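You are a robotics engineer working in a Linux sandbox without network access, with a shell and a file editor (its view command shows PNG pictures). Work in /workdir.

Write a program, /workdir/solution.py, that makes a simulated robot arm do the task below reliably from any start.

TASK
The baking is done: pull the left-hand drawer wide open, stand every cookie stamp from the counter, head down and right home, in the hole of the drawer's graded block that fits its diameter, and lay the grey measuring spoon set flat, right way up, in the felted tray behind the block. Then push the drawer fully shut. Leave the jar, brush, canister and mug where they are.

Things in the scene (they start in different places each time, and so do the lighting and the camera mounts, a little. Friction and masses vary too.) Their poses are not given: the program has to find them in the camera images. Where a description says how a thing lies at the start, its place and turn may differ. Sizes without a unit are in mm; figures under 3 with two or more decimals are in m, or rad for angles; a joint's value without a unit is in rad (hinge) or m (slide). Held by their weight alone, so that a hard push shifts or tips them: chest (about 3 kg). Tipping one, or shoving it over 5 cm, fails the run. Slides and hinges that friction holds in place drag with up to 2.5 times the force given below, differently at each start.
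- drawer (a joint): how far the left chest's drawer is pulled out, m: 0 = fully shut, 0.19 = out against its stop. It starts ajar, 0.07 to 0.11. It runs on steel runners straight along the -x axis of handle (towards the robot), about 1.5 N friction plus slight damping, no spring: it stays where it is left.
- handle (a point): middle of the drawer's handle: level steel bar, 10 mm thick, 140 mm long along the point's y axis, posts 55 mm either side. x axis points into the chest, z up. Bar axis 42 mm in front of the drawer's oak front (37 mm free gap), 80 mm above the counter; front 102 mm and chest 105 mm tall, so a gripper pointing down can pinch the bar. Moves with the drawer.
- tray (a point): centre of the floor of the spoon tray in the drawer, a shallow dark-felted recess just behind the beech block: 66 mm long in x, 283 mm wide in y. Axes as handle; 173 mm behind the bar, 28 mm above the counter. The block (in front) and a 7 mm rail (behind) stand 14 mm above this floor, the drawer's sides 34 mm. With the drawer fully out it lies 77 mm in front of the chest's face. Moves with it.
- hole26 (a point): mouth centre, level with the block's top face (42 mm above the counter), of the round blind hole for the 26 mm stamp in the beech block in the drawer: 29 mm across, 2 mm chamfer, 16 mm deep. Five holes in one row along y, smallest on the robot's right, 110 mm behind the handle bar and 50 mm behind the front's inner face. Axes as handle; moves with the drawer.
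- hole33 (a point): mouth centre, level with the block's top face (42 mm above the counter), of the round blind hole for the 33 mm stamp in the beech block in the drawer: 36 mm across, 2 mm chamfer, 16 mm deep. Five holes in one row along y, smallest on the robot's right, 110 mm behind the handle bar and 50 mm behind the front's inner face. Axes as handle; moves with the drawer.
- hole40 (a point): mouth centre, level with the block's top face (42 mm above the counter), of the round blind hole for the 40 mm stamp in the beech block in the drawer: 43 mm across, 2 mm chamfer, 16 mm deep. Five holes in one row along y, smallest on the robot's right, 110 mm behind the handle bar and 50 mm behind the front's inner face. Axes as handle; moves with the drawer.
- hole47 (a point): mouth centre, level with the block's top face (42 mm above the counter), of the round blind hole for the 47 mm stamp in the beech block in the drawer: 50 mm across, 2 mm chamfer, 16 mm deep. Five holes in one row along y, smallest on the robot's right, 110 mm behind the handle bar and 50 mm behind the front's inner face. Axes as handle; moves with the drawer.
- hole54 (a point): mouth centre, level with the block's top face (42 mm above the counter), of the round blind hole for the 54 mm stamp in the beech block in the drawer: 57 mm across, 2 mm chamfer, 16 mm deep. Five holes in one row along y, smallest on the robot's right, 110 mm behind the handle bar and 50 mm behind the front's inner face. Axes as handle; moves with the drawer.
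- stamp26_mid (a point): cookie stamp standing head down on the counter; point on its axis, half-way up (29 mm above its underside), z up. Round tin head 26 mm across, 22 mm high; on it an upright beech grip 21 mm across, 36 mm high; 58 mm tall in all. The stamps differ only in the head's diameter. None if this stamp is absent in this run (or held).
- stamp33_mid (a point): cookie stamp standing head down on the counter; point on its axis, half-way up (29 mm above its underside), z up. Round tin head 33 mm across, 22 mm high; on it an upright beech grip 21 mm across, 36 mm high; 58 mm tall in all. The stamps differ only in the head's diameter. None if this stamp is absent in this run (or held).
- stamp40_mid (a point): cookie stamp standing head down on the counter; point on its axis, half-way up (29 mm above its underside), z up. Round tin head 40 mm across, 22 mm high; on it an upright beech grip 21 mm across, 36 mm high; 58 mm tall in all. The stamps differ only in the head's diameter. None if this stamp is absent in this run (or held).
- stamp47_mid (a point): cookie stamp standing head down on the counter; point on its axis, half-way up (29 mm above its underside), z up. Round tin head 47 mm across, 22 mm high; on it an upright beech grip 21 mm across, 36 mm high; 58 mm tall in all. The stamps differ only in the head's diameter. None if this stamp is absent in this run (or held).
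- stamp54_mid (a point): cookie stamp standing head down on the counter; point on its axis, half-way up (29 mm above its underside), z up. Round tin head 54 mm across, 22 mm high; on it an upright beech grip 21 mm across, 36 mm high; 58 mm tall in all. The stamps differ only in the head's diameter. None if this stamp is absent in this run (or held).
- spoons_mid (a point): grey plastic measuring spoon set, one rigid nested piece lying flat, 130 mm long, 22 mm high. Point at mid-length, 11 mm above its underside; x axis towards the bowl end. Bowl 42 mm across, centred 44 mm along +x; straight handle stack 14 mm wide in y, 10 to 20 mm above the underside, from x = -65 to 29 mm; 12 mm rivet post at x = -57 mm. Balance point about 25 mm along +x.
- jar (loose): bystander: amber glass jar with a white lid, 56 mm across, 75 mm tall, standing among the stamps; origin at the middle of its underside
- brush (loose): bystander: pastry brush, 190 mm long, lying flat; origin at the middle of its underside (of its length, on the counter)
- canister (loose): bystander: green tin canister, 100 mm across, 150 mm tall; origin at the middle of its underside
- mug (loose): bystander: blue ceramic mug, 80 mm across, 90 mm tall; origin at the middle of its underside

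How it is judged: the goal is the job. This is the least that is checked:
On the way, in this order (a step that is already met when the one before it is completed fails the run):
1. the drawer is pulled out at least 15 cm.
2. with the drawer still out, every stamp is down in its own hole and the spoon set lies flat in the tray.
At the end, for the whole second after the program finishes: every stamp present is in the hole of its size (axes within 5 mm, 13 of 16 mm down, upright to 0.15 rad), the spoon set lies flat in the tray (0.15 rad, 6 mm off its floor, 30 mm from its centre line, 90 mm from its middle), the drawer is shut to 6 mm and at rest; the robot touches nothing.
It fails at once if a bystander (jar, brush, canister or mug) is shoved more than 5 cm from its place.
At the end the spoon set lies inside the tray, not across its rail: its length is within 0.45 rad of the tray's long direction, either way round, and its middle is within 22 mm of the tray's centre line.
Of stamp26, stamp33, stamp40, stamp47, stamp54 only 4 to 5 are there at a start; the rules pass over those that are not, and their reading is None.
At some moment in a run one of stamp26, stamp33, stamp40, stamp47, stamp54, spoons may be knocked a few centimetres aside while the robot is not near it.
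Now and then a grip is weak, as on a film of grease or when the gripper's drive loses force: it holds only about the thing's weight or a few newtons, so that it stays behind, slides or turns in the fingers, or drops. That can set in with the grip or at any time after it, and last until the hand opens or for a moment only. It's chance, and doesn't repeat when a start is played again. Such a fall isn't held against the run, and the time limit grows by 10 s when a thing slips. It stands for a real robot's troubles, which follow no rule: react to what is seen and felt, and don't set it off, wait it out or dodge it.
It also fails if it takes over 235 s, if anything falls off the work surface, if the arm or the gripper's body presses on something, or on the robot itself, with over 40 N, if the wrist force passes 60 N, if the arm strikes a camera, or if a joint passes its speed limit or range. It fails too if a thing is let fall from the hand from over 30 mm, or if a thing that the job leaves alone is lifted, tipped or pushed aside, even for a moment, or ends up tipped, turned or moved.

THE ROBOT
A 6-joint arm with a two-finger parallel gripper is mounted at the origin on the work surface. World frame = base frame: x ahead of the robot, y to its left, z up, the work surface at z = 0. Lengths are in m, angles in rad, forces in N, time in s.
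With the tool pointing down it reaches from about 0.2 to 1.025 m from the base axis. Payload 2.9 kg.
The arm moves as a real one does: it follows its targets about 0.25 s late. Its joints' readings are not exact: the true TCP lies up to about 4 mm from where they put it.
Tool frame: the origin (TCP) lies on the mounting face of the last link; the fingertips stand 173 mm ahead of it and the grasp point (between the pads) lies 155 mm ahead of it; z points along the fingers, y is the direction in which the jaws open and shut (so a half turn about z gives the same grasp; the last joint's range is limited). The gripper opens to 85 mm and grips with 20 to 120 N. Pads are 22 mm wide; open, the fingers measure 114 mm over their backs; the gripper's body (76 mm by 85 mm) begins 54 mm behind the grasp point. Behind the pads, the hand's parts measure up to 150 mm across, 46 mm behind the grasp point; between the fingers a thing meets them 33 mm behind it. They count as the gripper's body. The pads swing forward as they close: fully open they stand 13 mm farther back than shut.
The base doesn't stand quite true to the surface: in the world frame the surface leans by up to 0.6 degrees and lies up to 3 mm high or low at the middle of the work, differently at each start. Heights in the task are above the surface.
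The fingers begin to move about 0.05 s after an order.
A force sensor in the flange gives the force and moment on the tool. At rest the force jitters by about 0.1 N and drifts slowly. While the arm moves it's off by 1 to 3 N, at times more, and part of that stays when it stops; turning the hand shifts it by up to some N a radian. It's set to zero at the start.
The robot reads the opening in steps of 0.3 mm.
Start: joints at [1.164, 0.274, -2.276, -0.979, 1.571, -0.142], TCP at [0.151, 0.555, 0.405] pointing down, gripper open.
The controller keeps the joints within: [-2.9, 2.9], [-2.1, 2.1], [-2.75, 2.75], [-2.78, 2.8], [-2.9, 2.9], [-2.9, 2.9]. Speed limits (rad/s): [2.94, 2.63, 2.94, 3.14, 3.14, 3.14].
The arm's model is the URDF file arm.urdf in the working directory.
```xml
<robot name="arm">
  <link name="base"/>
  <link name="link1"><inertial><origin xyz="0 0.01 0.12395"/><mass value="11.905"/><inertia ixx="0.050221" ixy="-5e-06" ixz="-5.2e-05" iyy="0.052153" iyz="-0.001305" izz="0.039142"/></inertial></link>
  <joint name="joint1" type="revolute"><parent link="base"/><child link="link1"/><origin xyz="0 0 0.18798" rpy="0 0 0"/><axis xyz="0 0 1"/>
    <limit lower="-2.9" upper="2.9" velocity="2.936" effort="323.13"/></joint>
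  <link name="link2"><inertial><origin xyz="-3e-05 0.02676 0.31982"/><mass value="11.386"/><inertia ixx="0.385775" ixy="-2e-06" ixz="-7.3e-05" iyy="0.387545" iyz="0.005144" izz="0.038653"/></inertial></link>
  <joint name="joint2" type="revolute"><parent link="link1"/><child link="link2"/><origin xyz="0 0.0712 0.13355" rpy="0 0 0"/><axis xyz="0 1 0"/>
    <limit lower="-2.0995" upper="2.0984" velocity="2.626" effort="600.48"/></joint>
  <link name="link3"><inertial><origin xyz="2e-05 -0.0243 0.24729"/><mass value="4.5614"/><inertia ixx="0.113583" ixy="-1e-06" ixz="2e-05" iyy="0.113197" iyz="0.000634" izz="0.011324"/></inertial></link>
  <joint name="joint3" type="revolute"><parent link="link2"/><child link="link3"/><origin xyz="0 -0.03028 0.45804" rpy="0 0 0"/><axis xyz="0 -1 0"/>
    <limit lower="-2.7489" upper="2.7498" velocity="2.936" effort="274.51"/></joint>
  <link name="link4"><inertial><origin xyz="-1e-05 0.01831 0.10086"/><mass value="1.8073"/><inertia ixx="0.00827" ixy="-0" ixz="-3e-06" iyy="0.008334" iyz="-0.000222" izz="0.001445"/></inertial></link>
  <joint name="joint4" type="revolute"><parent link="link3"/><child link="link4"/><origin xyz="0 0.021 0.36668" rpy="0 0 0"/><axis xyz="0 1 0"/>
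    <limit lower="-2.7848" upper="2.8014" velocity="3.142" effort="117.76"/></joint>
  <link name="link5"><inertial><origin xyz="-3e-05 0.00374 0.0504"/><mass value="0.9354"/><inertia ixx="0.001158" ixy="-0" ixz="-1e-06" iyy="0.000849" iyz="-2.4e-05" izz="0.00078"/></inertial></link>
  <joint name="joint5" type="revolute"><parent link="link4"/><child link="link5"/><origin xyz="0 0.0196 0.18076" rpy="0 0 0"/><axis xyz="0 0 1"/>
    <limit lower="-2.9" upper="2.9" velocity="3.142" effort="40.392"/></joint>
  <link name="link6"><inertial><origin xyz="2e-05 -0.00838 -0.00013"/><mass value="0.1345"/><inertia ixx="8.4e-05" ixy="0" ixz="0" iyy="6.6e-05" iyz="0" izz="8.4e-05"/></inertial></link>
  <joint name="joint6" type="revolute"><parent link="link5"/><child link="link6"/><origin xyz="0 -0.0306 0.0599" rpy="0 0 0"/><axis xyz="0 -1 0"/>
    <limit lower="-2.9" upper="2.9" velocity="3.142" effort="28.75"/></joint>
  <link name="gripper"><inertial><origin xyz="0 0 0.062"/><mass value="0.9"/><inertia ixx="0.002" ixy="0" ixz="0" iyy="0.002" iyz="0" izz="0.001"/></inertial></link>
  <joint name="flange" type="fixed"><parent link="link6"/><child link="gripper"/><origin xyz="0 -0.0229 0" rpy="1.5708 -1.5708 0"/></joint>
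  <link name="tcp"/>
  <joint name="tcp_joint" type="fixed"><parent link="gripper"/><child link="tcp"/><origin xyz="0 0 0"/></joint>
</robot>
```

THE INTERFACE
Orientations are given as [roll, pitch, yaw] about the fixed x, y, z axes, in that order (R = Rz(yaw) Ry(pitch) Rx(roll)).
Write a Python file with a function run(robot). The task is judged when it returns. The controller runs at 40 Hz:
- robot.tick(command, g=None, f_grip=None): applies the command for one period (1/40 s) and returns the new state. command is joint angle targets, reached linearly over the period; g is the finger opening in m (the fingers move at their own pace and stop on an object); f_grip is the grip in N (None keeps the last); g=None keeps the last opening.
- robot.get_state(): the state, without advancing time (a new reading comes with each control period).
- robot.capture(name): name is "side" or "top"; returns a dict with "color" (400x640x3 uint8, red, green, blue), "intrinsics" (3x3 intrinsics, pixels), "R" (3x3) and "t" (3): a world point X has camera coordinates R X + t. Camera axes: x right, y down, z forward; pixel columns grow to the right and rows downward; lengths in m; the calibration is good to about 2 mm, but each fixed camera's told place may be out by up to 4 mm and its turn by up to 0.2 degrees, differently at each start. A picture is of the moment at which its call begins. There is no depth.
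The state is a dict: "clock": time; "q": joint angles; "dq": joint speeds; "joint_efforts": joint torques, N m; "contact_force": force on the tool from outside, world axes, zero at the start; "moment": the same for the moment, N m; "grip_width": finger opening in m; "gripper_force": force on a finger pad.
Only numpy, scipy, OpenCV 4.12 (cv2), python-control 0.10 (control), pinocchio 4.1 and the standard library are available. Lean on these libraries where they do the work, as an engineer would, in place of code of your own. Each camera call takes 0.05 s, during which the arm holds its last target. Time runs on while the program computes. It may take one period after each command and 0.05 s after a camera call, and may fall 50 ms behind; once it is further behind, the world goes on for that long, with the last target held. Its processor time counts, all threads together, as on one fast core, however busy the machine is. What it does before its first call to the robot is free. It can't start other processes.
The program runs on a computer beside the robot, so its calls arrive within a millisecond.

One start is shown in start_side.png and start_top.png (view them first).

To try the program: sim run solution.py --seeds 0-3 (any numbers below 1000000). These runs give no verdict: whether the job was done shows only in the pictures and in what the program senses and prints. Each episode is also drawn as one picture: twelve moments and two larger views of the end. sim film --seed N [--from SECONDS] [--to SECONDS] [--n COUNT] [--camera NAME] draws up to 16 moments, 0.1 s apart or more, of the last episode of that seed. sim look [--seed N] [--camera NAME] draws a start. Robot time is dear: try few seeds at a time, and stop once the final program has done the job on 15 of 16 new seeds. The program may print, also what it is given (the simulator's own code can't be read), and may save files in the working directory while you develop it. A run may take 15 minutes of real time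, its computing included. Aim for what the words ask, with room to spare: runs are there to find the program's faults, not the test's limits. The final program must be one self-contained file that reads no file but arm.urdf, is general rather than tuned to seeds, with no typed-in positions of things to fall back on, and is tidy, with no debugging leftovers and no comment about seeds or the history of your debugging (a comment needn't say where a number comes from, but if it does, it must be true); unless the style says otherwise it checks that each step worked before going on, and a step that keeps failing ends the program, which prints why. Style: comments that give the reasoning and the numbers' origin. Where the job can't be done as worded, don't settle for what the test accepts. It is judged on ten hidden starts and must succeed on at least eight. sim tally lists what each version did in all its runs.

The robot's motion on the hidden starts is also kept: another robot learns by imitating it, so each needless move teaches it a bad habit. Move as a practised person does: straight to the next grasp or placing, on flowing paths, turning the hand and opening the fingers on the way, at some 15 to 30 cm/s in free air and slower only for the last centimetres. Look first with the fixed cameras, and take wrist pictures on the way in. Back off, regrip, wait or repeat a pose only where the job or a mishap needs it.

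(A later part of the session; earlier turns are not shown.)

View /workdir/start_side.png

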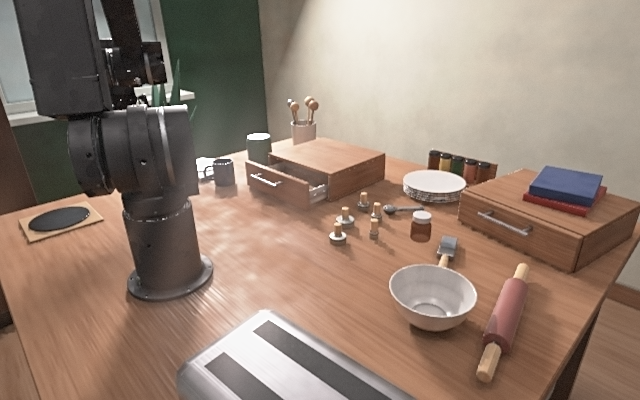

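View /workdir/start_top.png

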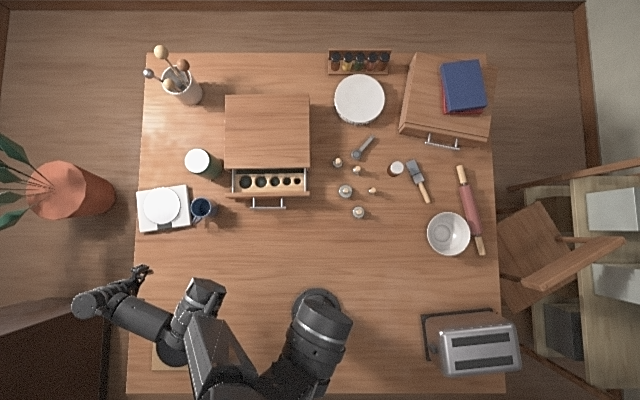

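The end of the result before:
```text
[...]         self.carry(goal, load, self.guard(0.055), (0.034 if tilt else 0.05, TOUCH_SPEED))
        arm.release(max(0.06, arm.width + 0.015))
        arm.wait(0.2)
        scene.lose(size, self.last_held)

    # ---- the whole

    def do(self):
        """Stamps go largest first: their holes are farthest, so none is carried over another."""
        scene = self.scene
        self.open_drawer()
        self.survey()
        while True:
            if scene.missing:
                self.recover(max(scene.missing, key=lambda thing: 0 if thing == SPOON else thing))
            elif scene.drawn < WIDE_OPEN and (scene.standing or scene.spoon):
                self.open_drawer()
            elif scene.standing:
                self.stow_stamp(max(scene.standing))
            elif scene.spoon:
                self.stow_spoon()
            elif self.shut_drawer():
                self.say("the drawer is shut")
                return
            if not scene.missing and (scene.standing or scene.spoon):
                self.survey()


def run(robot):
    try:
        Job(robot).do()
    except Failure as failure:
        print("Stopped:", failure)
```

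```bash
cd /workdir; python3 -c "
import cv2
print(cv2.imread('pics/part_4_203.png').shape)"; sim film --seed 203 --from 39.5 --to 45.5 --n 4 --camera top; ls -t /tmp/bash_jobs.*/*/stdout | xargs grep -l "seed 203" | head -3
```

```text
(450, 1200, 3)
picture: /workdir/pics/part_5_203.png
```

View /workdir/pics/part_5_203.png

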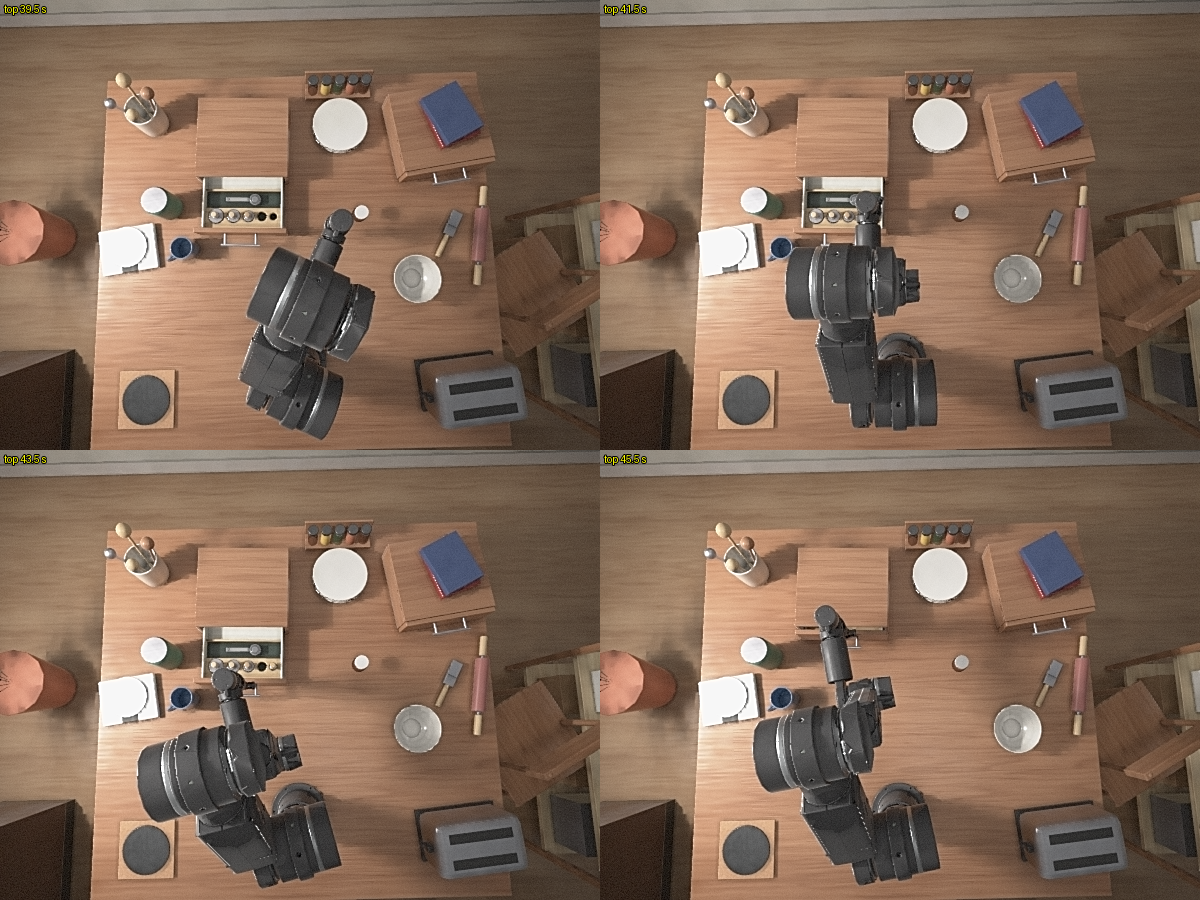

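```bash
cd /workdir; grep -l "drawer is shut" $(ls -t /tmp/bash_jobs.*/*/stdout | head -12) | while read f; do grep -q "film_60" $f && grep -q "seed 201" $f && cat $f; done | head -80
cat > dev/chk.py <<'E'
import sys, subprocess, cv2, numpy as np
rows=[]
for a in sys.argv[1:]:
    s,e=a.split(':'); e=float(e)
    def film(t0,t1,n):
        o=subprocess.run(f"sim film --seed {s} --from {t0} --to {t1} --n {n} --camera top",shell=True,capture_output=True,text=True).stdout
        return cv2.imread(o.split('picture: ')[1].split()[0])
    im=film(e-4.8,e-3.6,4); im2=film(e-0.3,e,4)
    t=[im[:450,:600],im[450:,600:],im2[450:,600:]]
    t=[cv2.resize(x[100:280,160:340],(400,400),interpolation=cv2.INTER_CUBIC) for x in t[:2]]+[cv2.resize(t[2][50:400,130:480],(400,400))]
    r=np.hstack(t); cv2.putText(r,s,(5,25),0,0.8,(0,255,255),2); rows.append(r)
cv2.imwrite('pics/c.png',np.vstack(rows))
E
```

```bash
cd /workdir; python3 -c "
import cv2,numpy as np
ims=[cv2.imread(f'pics/film_60_{s}.png')[675:] for s in (200,201,202)]
cv2.imwrite('pics/c.png',np.vstack(ims))"
```

View /workdir/pics/c.png

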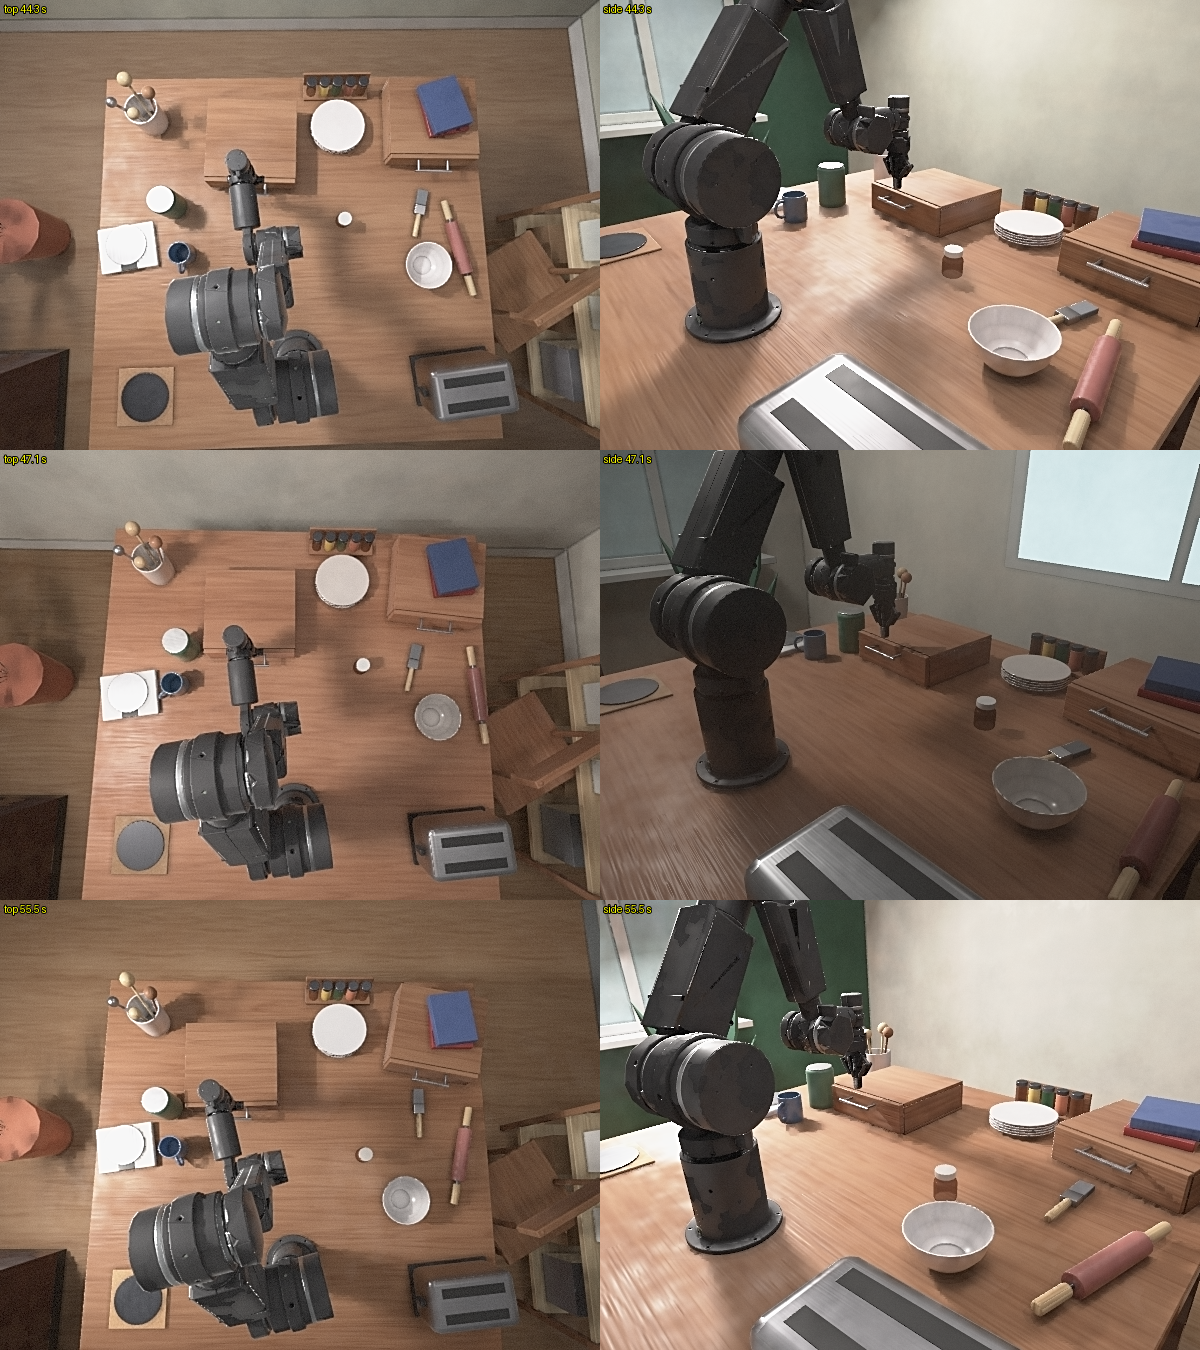

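```bash
cd /workdir; python3 dev/chk.py 200:44.3 201:47.1 202:55.5
```

View /workdir/pics/c.png

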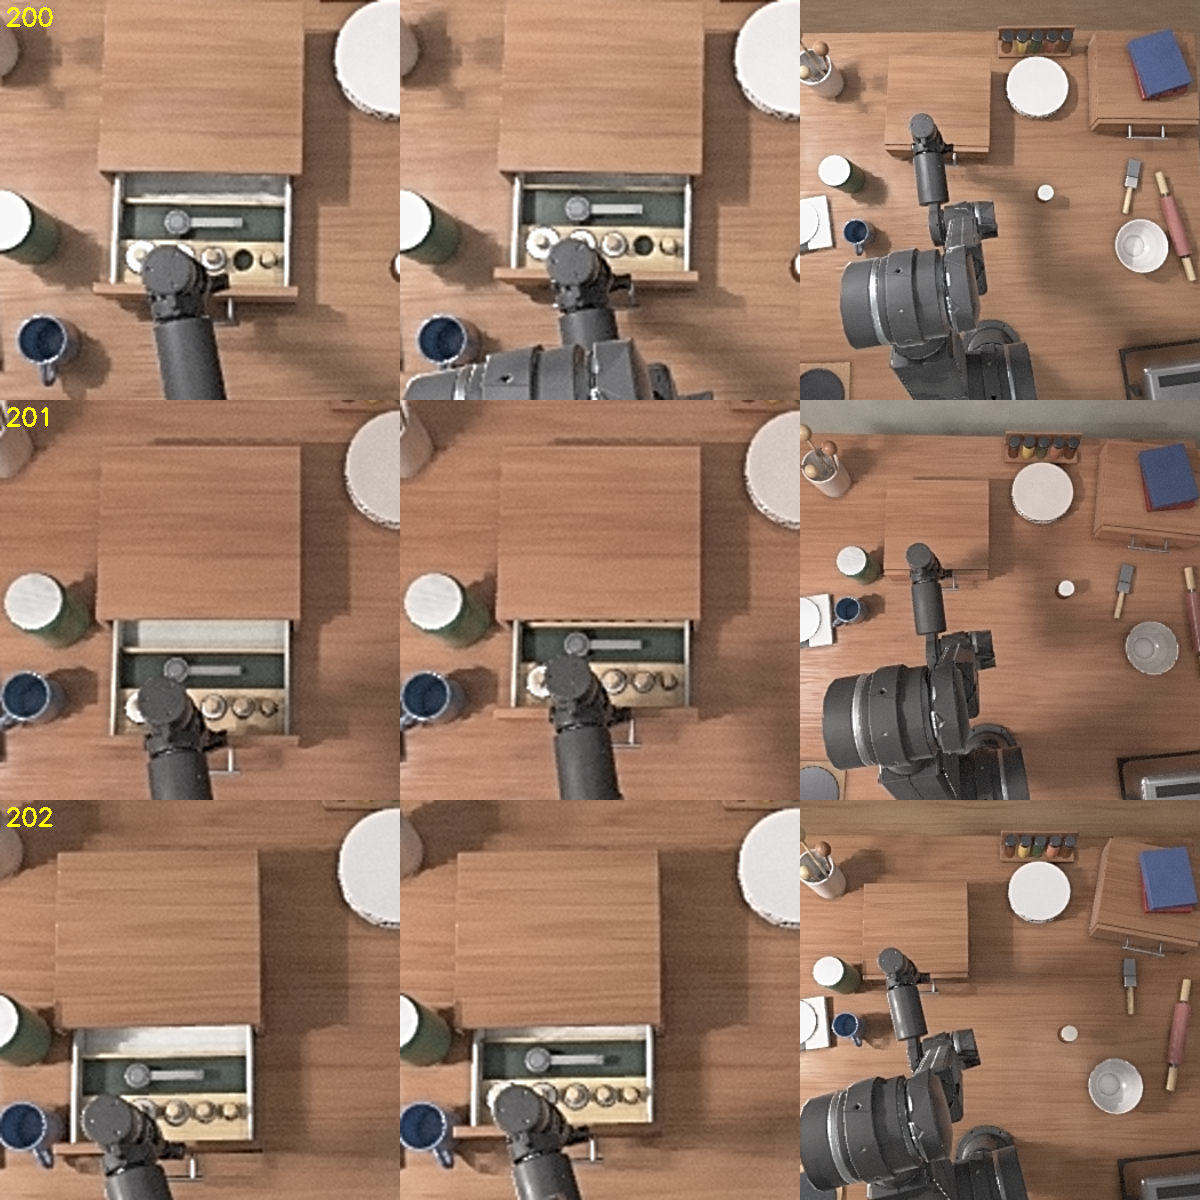

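```bash
cd /workdir; sim run solution.py --seeds 204-207 2>&1 | tee dev/log_204.txt
```

```text
seed 204: ran (54.37 s, 0.29 s of it while the program computed)
  peaks (forces smoothed over 0.04 s; joint_speed as a share of its limit): {'wrist_N': 32.84, 'joint_speed': 0.44}
  printed:
      0.0 s  stamps on the counter: [26, 33, 40, 47, 54]
      4.7 s  handle drawn out to 186 mm
     12.6 s  54 mm stamp seated
     21.0 s  47 mm stamp seated
     21.0 s  moved: 26 mm stamp
     27.5 s  40 mm stamp seated
     33.3 s  33 mm stamp seated
     36.8 s  the grip has gone weak
     42.2 s  26 mm stamp seated
     48.0 s  spoon set laid in the tray
     53.1 s  the drawer is shut
seed 205: ran (50.98 s, 0.53 s of it while the program computed)
  peaks (forces smoothed over 0.04 s; joint_speed as a share of its limit): {'wrist_N': 16.69, 'joint_speed': 0.44}
  printed:
      0.0 s  stamps on the counter: [33, 40, 47, 54]
      4.9 s  handle drawn out to 186 mm
     10.9 s  54 mm stamp seated
     18.2 s  47 mm stamp seated
     18.2 s  moved: 33 mm stamp
     21.0 s  the 40 mm stamp is not where it was seen
     23.0 s  moved: 33 mm stamp
     23.0 s  found the 40 mm stamp
     31.4 s  40 mm stamp seated
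     39.2 s  33 mm stamp seated
     44.7 s  spoon set laid in the tray
     49.7 s  the drawer is shut
seed 206: ran (42.12 s, 0.19 s of it while the program computed)
  peaks (forces smoothed over 0.04 s; joint_speed as a share of its limit): {'wrist_N': 14.08, 'joint_speed': 0.52}
  printed:
      0.0 s  stamps on the counter: [26, 33, 40, 54]
      4.9 s  handle drawn out to 187 mm
     11.6 s  54 mm stamp seated
     17.0 s  40 mm stamp seated
     24.2 s  33 mm stamp seated
     29.9 s  26 mm stamp seated
     35.7 s  spoon set laid in the tray
     40.8 s  the drawer is shut
seed 207: ran (43.16 s, 0.41 s of it while the program computed)
  peaks (forces smoothed over 0.04 s; joint_speed as a share of its limit): {'wrist_N': 12.57, 'joint_speed': 0.57}
  printed:
      0.0 s  stamps on the counter: [26, 40, 47, 54]
      4.7 s  handle drawn out to 186 mm
      5.1 s  the 54 mm stamp is not where it was seen
      5.2 s  found the 54 mm stamp
     11.8 s  54 mm stamp seated
     17.9 s  47 mm stamp seated
     24.5 s  40 mm stamp seated
     30.9 s  26 mm stamp seated
     36.8 s  spoon set laid in the tray
     41.9 s  the drawer is shut
seed 204 drawn, picture: /workdir/pics/film_64_204.png
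seed 205 drawn, picture: /workdir/pics/film_64_205.png
seed 206 drawn, picture: /workdir/pics/film_64_206.png
seed 207 drawn, picture: /workdir/pics/film_64_207.png
4 run
```

```bash
cd /workdir; python3 dev/chk.py 204:54.3 205:50.9 206:42.1 207:43.1; sim film --seed 205 --from 16.5 --to 25.5 --n 16 --camera top; sim tally | tail -1
```

View /workdir/pics/c.png

```text
picture: /workdir/pics/part_20_205.png
version 21, solution.py as it stands: 8 runs, on seeds 200-207; peak wrist force 33 N, highest fall 0 mm, largest shift of a thing to be left alone 0 mm
```

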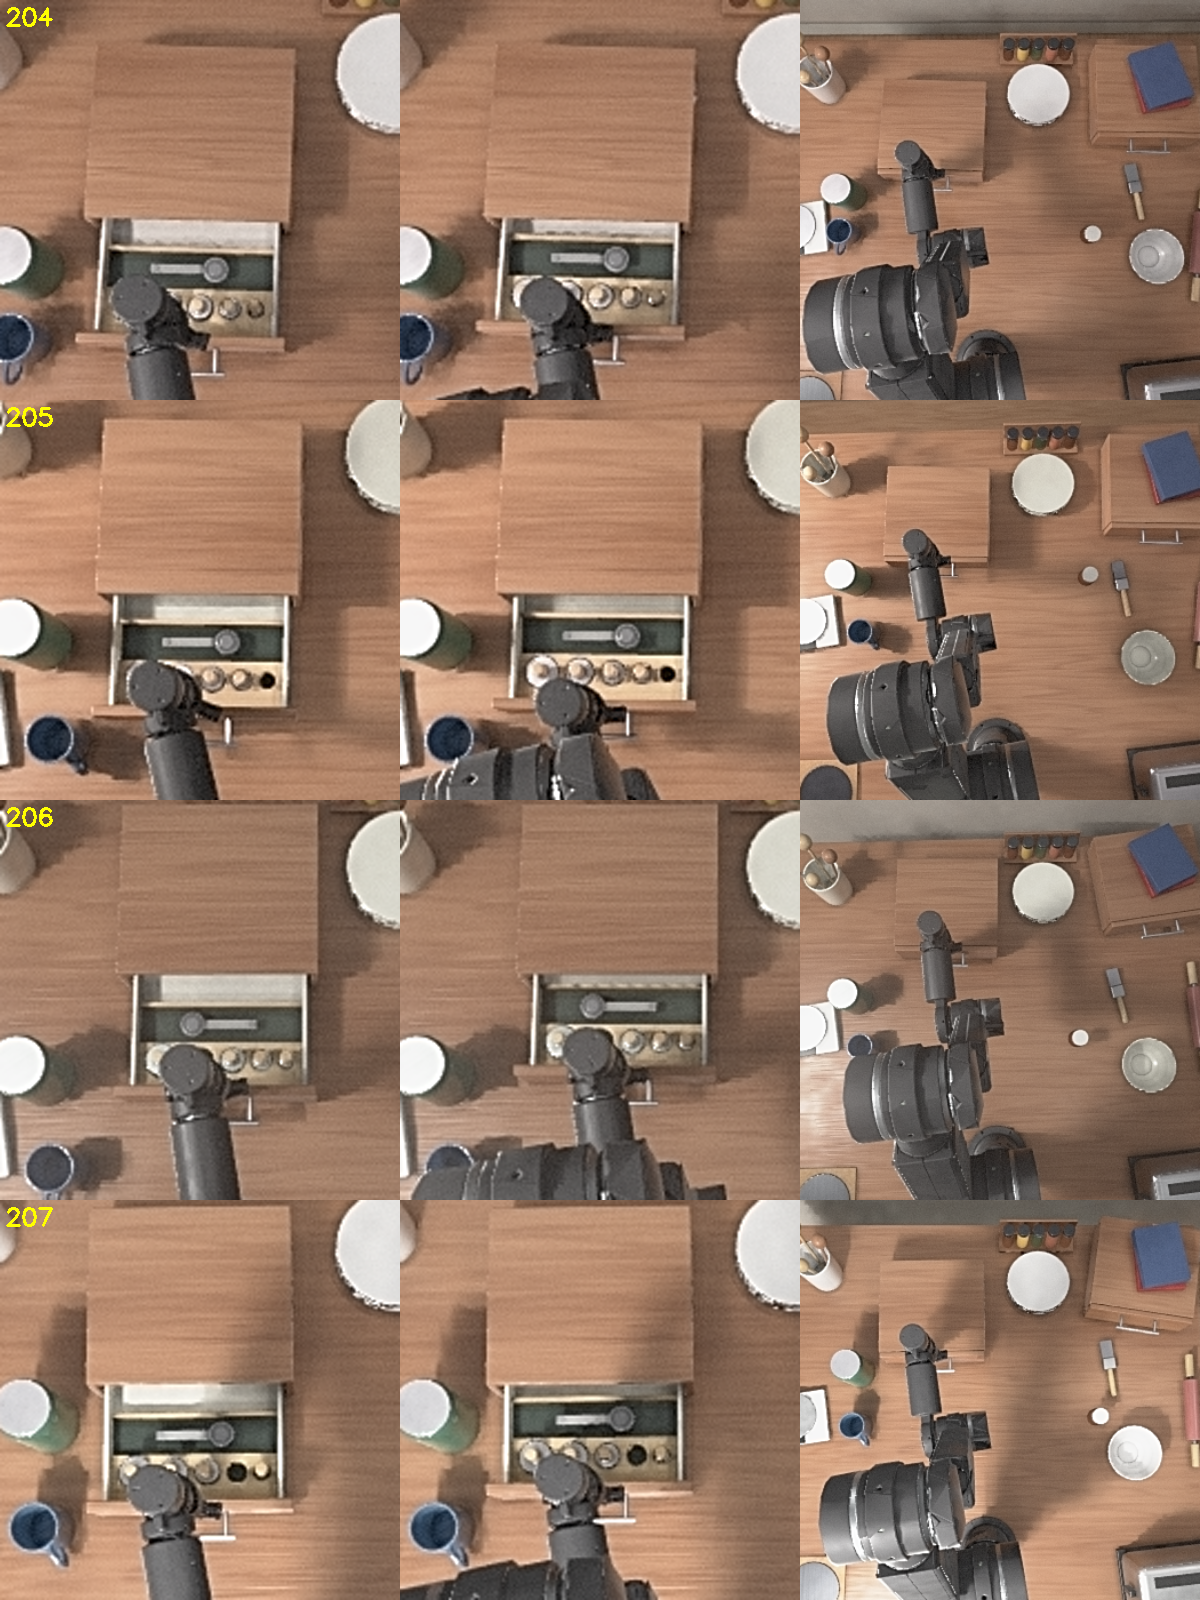

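View /workdir/pics/part_20_205.png

```bash
cd /workdir; sed -n 314,690p dev/d_job.py
```

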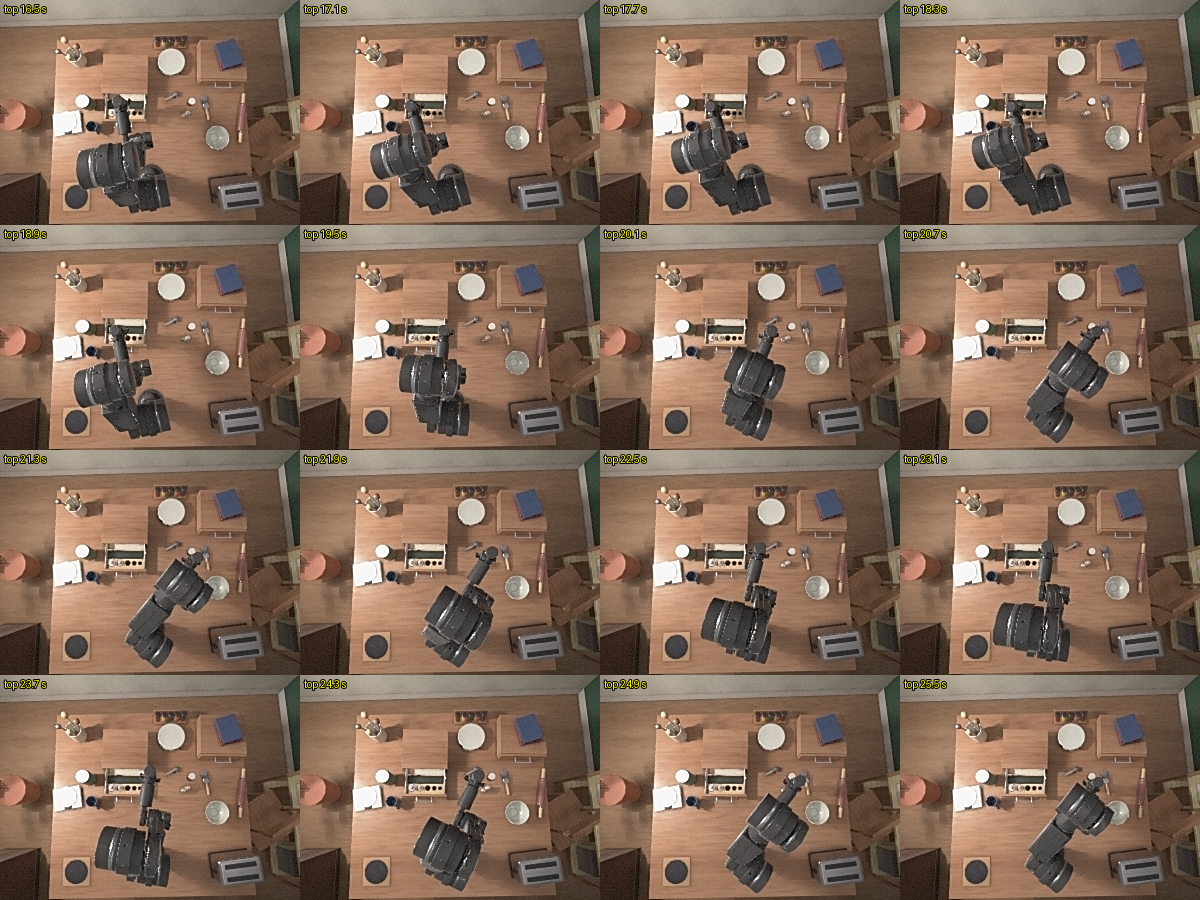

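```text
    for lean in np.arange(0, 0.6, 0.02):
        pose = make_pose(at, z, yaw, lean * towards / abs(towards))
        if reachable(pose):
            return pose
    raise Failure(f"the place ({at.real:.2f}, {at.imag:.2f}) is too near the base to reach")


def cramping(poses, opening, obstacles, room):
    """A penalty, 1 at 4 mm, for lacking `room` round the hand."""
    lack = np.maximum(room - clearance(poses, hand_balls(opening), obstacles), 0)
    return (lack / 0.004) ** 2


def name(thing):
    return thing if thing == SPOON else f"{thing} mm stamp"


class Job:
    def __init__(self, robot):
        self.robot, self.arm, self.to_arm = robot, Arm(robot), HandEye()
        self.slope = Estimate([0.008, 0.008])  # of the counter: 0.6 degrees and joint errors
        self.tries = Counter()
        self.last_held = None  # where the pads last pressed on a carried thing
        self.camera = self.look(3)
        self.scene = Scene(self.camera)
        self.middle = (self.scene.drawer.at + np.mean(list(self.scene.standing.values()))) / 2
        self.say(f"stamps on the counter: {sorted(self.scene.standing)}")

    def say(self, text):
        print(f"{self.arm.clock:5.1f} s  {text}")

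    def attempt(self, step, limit=5):
        self.tries[step] += 1
        if self.tries[step] > limit:
            raise Failure(f"{limit} tries were not enough to {step}")

    def look(self, shots=1):
        """Take pictures, mask the arm in them and check the hand against the camera."""
        cap = self.arm.tool().act(np.array([0, 0, -GRASP_DEPTH - CAP_HEIGHT]))
        view = View([self.robot.capture("top") for _ in range(shots)])
        balls, felt = self.arm.balls(), complex(*cap[:2])
        view.hide(balls[balls[:, 2] > cap[2] + 0.1])
        level = abs(lean_of(self.arm.pose)) < 0.25
        if level and on_counter(felt) and view.sees(felt, 0.02, cap[2]):
            seen = find_cap(view, felt - self.to_arm.cap_offset(felt), cap[2])
            if seen is not None:
                self.to_arm.learn_cap(seen, felt)
        view.hide(balls)
        return view

    def survey(self, view=None):
        """Bring the scene up to date; returns the things that have moved."""
        moved = self.scene.update(view or self.look())
        if moved:
            self.say("moved: " + ", ".join(map(name, moved)))
        return moved

    # ---- moving

    def obstacles(self, but=None):
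        """The scene's obstacles in the arm's frame."""
        return [(self.to_arm(at), *rest) for at, *rest in self.scene.obstacles(but)]

    def counter_z(self, at):
        """The counter's height; its slope is taken about the middle of the work."""
        return xy(at - self.middle) @ self.slope.mean

    def nearest_yaw(self, yaw, at):
        """Of a grasp and its half turn, the one that needs less turning."""
        options = [y for y in yaw + np.pi * np.arange(-3, 4) if wrist_allows(y, at)]
        return min(options, key=lambda y: abs(y - self.arm.pose[3]))

    def guard(self, zone=0.0, limit=3.0):
        """A stop condition: a force step within `zone` of the goal, or any hard knock.

        Steps are judged against a running mean, since the sensor drifts.  The first
        0.35 s are let pass, as the hand may still bear on what it is leaving.
        """
        arm, start, calm = self.arm, self.arm.clock, []

        def stop(left):
            if left >= zone:
                wrench = arm.wrench(1, 2)
                hard = max(abs(wrench[2]), abs(sideways(wrench))) > 9
                return hard and arm.clock > start + 0.35 and "knock"
            if not calm:
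                calm.append(arm.wrench(1, 6))
            step = arm.wrench() - calm[0]
            calm[0] = calm[0] + 0.1 * step
            return max(step[2], abs(sideways(step))) > limit and "touch"
        return stop

    def shift(self, across=0j, up=0.0, **how):
        pose = self.arm.pose
        return self.arm.follow(line(pose, pose + make_pose(across, up, 0)), **how)

    def reach(self, goal, opening, guard, but=None, **how):
        """Go to a pose with an empty hand, setting the fingers once they are clear."""
        arm, start = self.arm, self.arm.pose

        def stop(left):
            if np.linalg.norm((arm.pose - start)[:3]) > 0.035 or left < 0.05:
                arm.opening = opening
            return guard(left)

        balls, straight = hand_balls(max(opening, arm.width)), (0.028, 0.028 * (goal[2] < 0.15))
        path = plan_arch(start, goal, balls, self.obstacles(but), straight)
        # A leaning hand draws back along its fingers, lest they hook what is between them.
        risen = np.clip(np.maximum.accumulate(path[:, 2]) - start[2], 0, 0.028)
        path[:, :2] += np.outer(risen * np.clip(np.linspace(2, -0.5, len(path)), 0, 1), start[4:])
        return arm.follow(path, stop=stop, **how)

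    def carry(self, goal, load, guard, creep, droop=0.005, **how):
        """Take a held thing, given as balls in the world, to a pose.

        Returns "lost", or what `guard` said over the goal.  A grip that goes weak as the
        thing is lifted is taken anew.  Later on, the thing is taken to hang lower by up
        to `droop`, on top of the 10 mm always allowed, and is let down slowly from higher.
        """
        arm, start, held = self.arm, self.arm.pose, self.arm.width
        tool, sag, wary, weak_for = arm.tool(), 0.010, False, 0.0
        self.last_held = place_of(start)

        def stop(left):
            nonlocal weak_for
            if arm.width < held - 0.006:
                return "lost"
            force = arm.state["gripper_force"]
            weak_for = (weak_for + DT) * (force < 0.7 * GRIP)
            if force > 1 and arm.width > held - 0.001:
                self.last_held = place_of(arm.pose)
            if left > 0.08 and np.linalg.norm((arm.pose - start)[:3]) < 0.022:
                return weak_for and "slack"  # going straight up, it can meet nothing
            # Lapses of 0.1 s were seen to let a stamp slide by no more than 6 mm.
            return "weak" if weak_for > 0.15 and left > 0.08 and not wary else guard(left)

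        while True:
            carried = [(*tool.actInv(ball[:3] - [0, 0, sag]), ball[3]) for ball in load]
            path = plan_arch(arm.pose, goal, np.vstack([hand_balls(held), carried]),
                             self.obstacles(), (0.022 * (not wary), 0.025 + sag))
            verdict = arm.follow(path, creep=(creep[0] + 0.02 * wary, creep[1]), stop=stop, **how)
            if arm.width < held - 0.006 and verdict != "slack":
                return "lost"
            struck = verdict == "knock" and abs(place_of(arm.pose - goal)) > 0.008
            if not struck and verdict not in ("slack", "weak"):
                return verdict
            self.say("the load met something" if struck else "the grip has gone weak")
            self.attempt("carry a thing safely", 8)
            if verdict == "slack":
                if not self.grip_anew(start, held):
                    return "lost"
            else:
                if struck:
                    self.shift(0j, 0.02)
                sag, wary = sag + (0.02 if struck else droop), True

    def grip_anew(self, start, held):
        """Set a barely lifted thing back, if it came along at all, and take hold again."""
        arm, guard = self.arm, self.guard(1, 4)
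        arm.wait(0.1)
        arm.follow(line(arm.pose, start), TOUCH_SPEED,
                   stop=lambda left: arm.width < held - 0.002 or guard(left))
        arm.opening = held + 0.018
        arm.wait(0.1 + (arm.opening - arm.width) / 0.15)  # the fingers move at 0.15 m/s
        if arm.follow(line(arm.pose, start), TOUCH_SPEED, stop=self.guard(1, 4)):
            return False
        arm.squeeze()
        if abs(arm.width - held) > 0.003:
            arm.release(held + 0.018)
        return arm.opening == 0

    def watch(self, thing, aim):
        """A glance for `follow`: a last look at a thing, before the arm comes to hide it."""
        first, outline, margins = aim(), self.scene.outline(thing), deque([0.0], maxlen=2)

        def due(left):
            margins.append(self.camera.margin(self.arm.balls(), outline))
            soon = margins[1] + 2 * (margins[1] - margins[0])
            return margins[1] > 0.004 and (left < 0.16 or soon < 0.008)

        def glance():
            if thing in self.survey() or self.scene.missing or self.scene.drawn < WIDE_OPEN:
                return None
            return aim() - first
        return due, glance

    def let_settle(self, thing):
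        """Watch a knocked thing until it is still; it counts as missing if the arm hides it."""
        while thing not in self.scene.missing:
            self.attempt("catch a thing at rest", 20)
            view = self.look()
            if not self.scene.in_sight(view, thing):
                self.scene.lose(thing)
            elif thing in self.survey(view):
                self.arm.wait(0.25)
            else:
                return

    def close_on(self, width):
        """Grip, looking round while the fingers close; whether `width` is between them."""
        arm = self.arm
        arm.opening = 0
        arm.tick()
        self.scene.follow_drawer(self.look())
        arm.squeeze()
        return abs(arm.width + 0.0013 - width) < 0.003  # the pads give by 1.3 mm

    # ---- the drawer

    def open_drawer(self):
        """Draw the drawer out to just short of its stop, the jaws loosely round the bar.

        A hard pinch would lift the light chest, since the counter is not quite level.
        Near the base the hand must lean about the bar; beyond 0.22 rad its knuckle
        would meet the drawer's front.
        """
        arm, scene = self.arm, self.scene
        self.attempt("open the drawer", 4)
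        drawer, axis = scene.drawer, turn(scene.drawer.yaw)
        yaw = self.nearest_yaw(drawer.yaw, drawer.at)

        def on_bar(side, pull, lean):  # fingertips 11 mm below the bar's axis
            at = self.to_arm(drawer.world(complex(BAR_X - pull, side)))
            return make_pose(at + 0.007 * lean * axis, BAR_Z + TIP_DEPTH - 0.011, yaw, lean * axis)

        grips = ([(0, lean) for lean in np.arange(0, 0.13, 0.03)]
                 + [(0.03, lean) for lean in np.arange(0.12, 0.225, 0.025)])
        side, pull, lean = next(((side, pull, lean)
                                 for pull in np.arange(STROKE - 0.004 - scene.drawn, 0.01, -0.005)
                                 for side, lean in grips if reachable(on_bar(side, pull, lean))),
                                (0, 0, 0))
        if not pull:  # the bar is out of reach, but the front's rim is 60 mm farther off
            self.slide_front(scene.drawn + 0.004 - STROKE)
            return
        first_lean = 0 if reachable(on_bar(side, 0, 0)) else lean / 2
        goal = on_bar(side, 0, first_lean)

        def glance():
            self.look()
            return place_of(on_bar(side, 0, first_lean) - goal)

        if self.reach(goal, 0.028, self.guard(0.03, 5), creep=(0.012, 0.06),
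                      glance=(lambda left: left < 0.11, glance)):
            self.say("the fingers met something at the handle")
            self.shift(0j, 0.04)
            return
        arm.opening = 0.0115
        arm.wait(0.1)
        self.look()
        arm.follow(line(arm.pose, on_bar(side, pull + 0.001, lean)), 0.15, (0.006, 0.03),
                   lambda left: abs(sideways(arm.wrench(1, 2))) > 10 and left < pull - 0.01,
                   acceleration=0.25)
        bar = place_of(arm.pose) - self.to_arm(drawer.at) + drawer.at
        lag = (arm.width - arm.opening) / 2  # weak fingers are forced apart by the drag
        scene.drawer = Frame(drawer.world(drawer.local(bar).real - BAR_X + lag), drawer.yaw)
        arm.release(0.018)
        self.say(f"handle drawn out to {scene.drawn * 1e3:.0f} mm")

    def slide_front(self, distance, ready=lambda: True):
        """Slide the drawer in (or out, if negative) with closed fingers on its front's rim.

        `ready` may call it off once the fingers are in place.  Returns what stopped them.
        """
        arm, scene = self.arm, self.scene
        drawer, way = scene.drawer, np.sign(distance)
        axis, face = turn(drawer.yaw), FRONT_OUTER_X if way > 0 else FRONT_INNER_X
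        at = self.to_arm(drawer.world(face - way * 0.018))  # 7 mm clear of the 22 mm pads
        yaw = self.nearest_yaw(drawer.yaw + np.pi / 2, at)
        start, end = (within_reach(at + d * axis, FRONT_TOP + TIP_DEPTH - 0.022, yaw, axis)
                      for d in (0, distance + way * 0.007))
        if self.reach(start, 0, self.guard(0.02, 5), creep=(0.01, 0.08)) or not ready():
            return "off"
        hit = arm.follow(line(start, end), 0.17, (0.018, 0.02), self.guard(0.016, 4),
                         acceleration=0.25)
        slid = ((complex(*arm.tool().translation[:2]) - at) / axis).real - way * 0.007
        scene.drawer = Frame(drawer.world(slid), drawer.yaw)
        arm.follow([arm.pose + make_pose(-way * back * axis, up, 0)
                    for back, up in ((0, 0), (0.004, 0.002), (0.007, 0.012), (0.008, 0.045))])
        return hit

    def shut_drawer(self):
        """Push until the front is felt to meet the chest; whether it did so where expected."""
        scene = self.scene
        self.attempt("shut the drawer", 4)
        was = scene.drawn

        def all_stowed():
            if was > WIDE_OPEN - 0.02:
                view = self.look()
                scene.follow_drawer(view)
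                scene.check_spoon(view)
            return not scene.missing

        hit = self.slide_front(was + 0.008, all_stowed)
        if hit is None:  # still no resistance: the chest stands farther off than was seen
            scene.shut = Frame(scene.drawer.world(0.008), scene.drawer.yaw)
        elif hit != "off" and scene.drawn > 0.015:
            self.say(f"the drawer jams {scene.drawn * 1e3:.0f} mm out")
            self.open_drawer()
        elif hit != "off":  # a second push that gains nothing also shows that it is home
            return scene.drawn < 0.004 or was - scene.drawn < 0.002
        return False

    # ---- the stamps

    def plan_grasp(self, size):
        """Headings at the stamp and at its hole with room for the hand and little turning.

        A tilt about the jaws' line, kept from pick to place, brings near places in reach.
        """
        at, hole = self.to_arm(self.scene.standing[size]), self.to_arm(self.scene.hole(size))
        obstacles, now = self.obstacles(but=size), self.arm.pose[3]
        yaws = now + np.arange(-12, 13) * np.pi / 12

        def penalties(at, z, tilt, opening, room):
            poses = np.array([make_pose(at, z, yaw, tilt * pads(yaw)) for yaw in yaws])
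            usable = reachable(poses) & wrist_allows(yaws, at)
            return np.where(usable, cramping(poses, opening, obstacles, room), np.inf)

        best = Grasp(0, 0, 0, 0, np.inf)
        for tilt in (0, 0.06, -0.06, 0.12, -0.12, 0.2, -0.2, 0.3, -0.3):
            if best.score < 8 * abs(tilt):
                break
            place = penalties(hole, STAMP_GRASP_Z + HOLE_FLOOR, tilt, HOLE_OPENING, 0.009)
            for opening, penalty in ((0.042, 0), (0.034, 1)):
                pick = penalties(at, STAMP_GRASP_Z, tilt, opening, 0.013) + 0.5 * abs(yaws - now)
                score = (pick[:, None] + place + 0.6 * abs(yaws[:, None] - yaws)
                         + 8 * abs(tilt) + penalty)
                i, j = np.unravel_index(score.argmin(), score.shape)
                if score[i, j] < best.score:
                    best = Grasp(yaws[i], yaws[j], tilt, opening, score[i, j])
        if best.score == np.inf:
            raise Failure(f"the {name(size)} is out of reach")
        return best

    def stow_stamp(self, size):
        """One try at taking a standing stamp to its hole."""
        arm, scene = self.arm, self.scene
        grasp = self.plan_grasp(size)

        def stamp():
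            return self.to_arm(scene.standing[size])

        goal = make_pose(stamp(), STAMP_GRASP_Z, grasp.yaw, grasp.tilt * pads(grasp.yaw))
        hit = self.reach(goal, grasp.opening, self.guard(0.04, 4), size, creep=(0.006, 0.04),
                         glance=self.watch(size, stamp))
        if hit == "changed":
            self.let_settle(size)
            return
        self.attempt(f"seat the {name(size)}")
        if hit or not self.close_on(2 * GRIP_RADIUS):
            self.say(f"the {name(size)} is not where it was seen")
            arm.release(grasp.opening)
            scene.lose(size)
            return
        outcome = self.insert(size, grasp)
        if outcome == "home":
            arm.release(HOLE_OPENING)
            scene.seated.add(size)
            self.say(f"{name(size)} seated")
        elif outcome == "lost":
            self.say(f"the {name(size)} slipped from the fingers")
            scene.lose(size, self.last_held)
        else:
            self.say(f"the {name(size)} does not go in")
            larger = size + 7
            if larger in set(SIZES) - set(scene.measured) and scene.measured[size] > size + 1.5:
                self.say(f"it looked large, so it must be the {name(larger)}")
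                scene.measured[larger], size = scene.measured.pop(size), larger
            self.set_down(size, 0)

    def insert(self, size, grasp):
        """Carry the gripped stamp to its hole and into it: "home", "lost" or "stuck"."""
        arm, scene = self.arm, self.scene
        tool, seen = arm.tool(), scene.standing.pop(size)
        hand, pick, place = complex(*tool.translation[:2]), pads(grasp.yaw), pads(grasp.hole_yaw)
```

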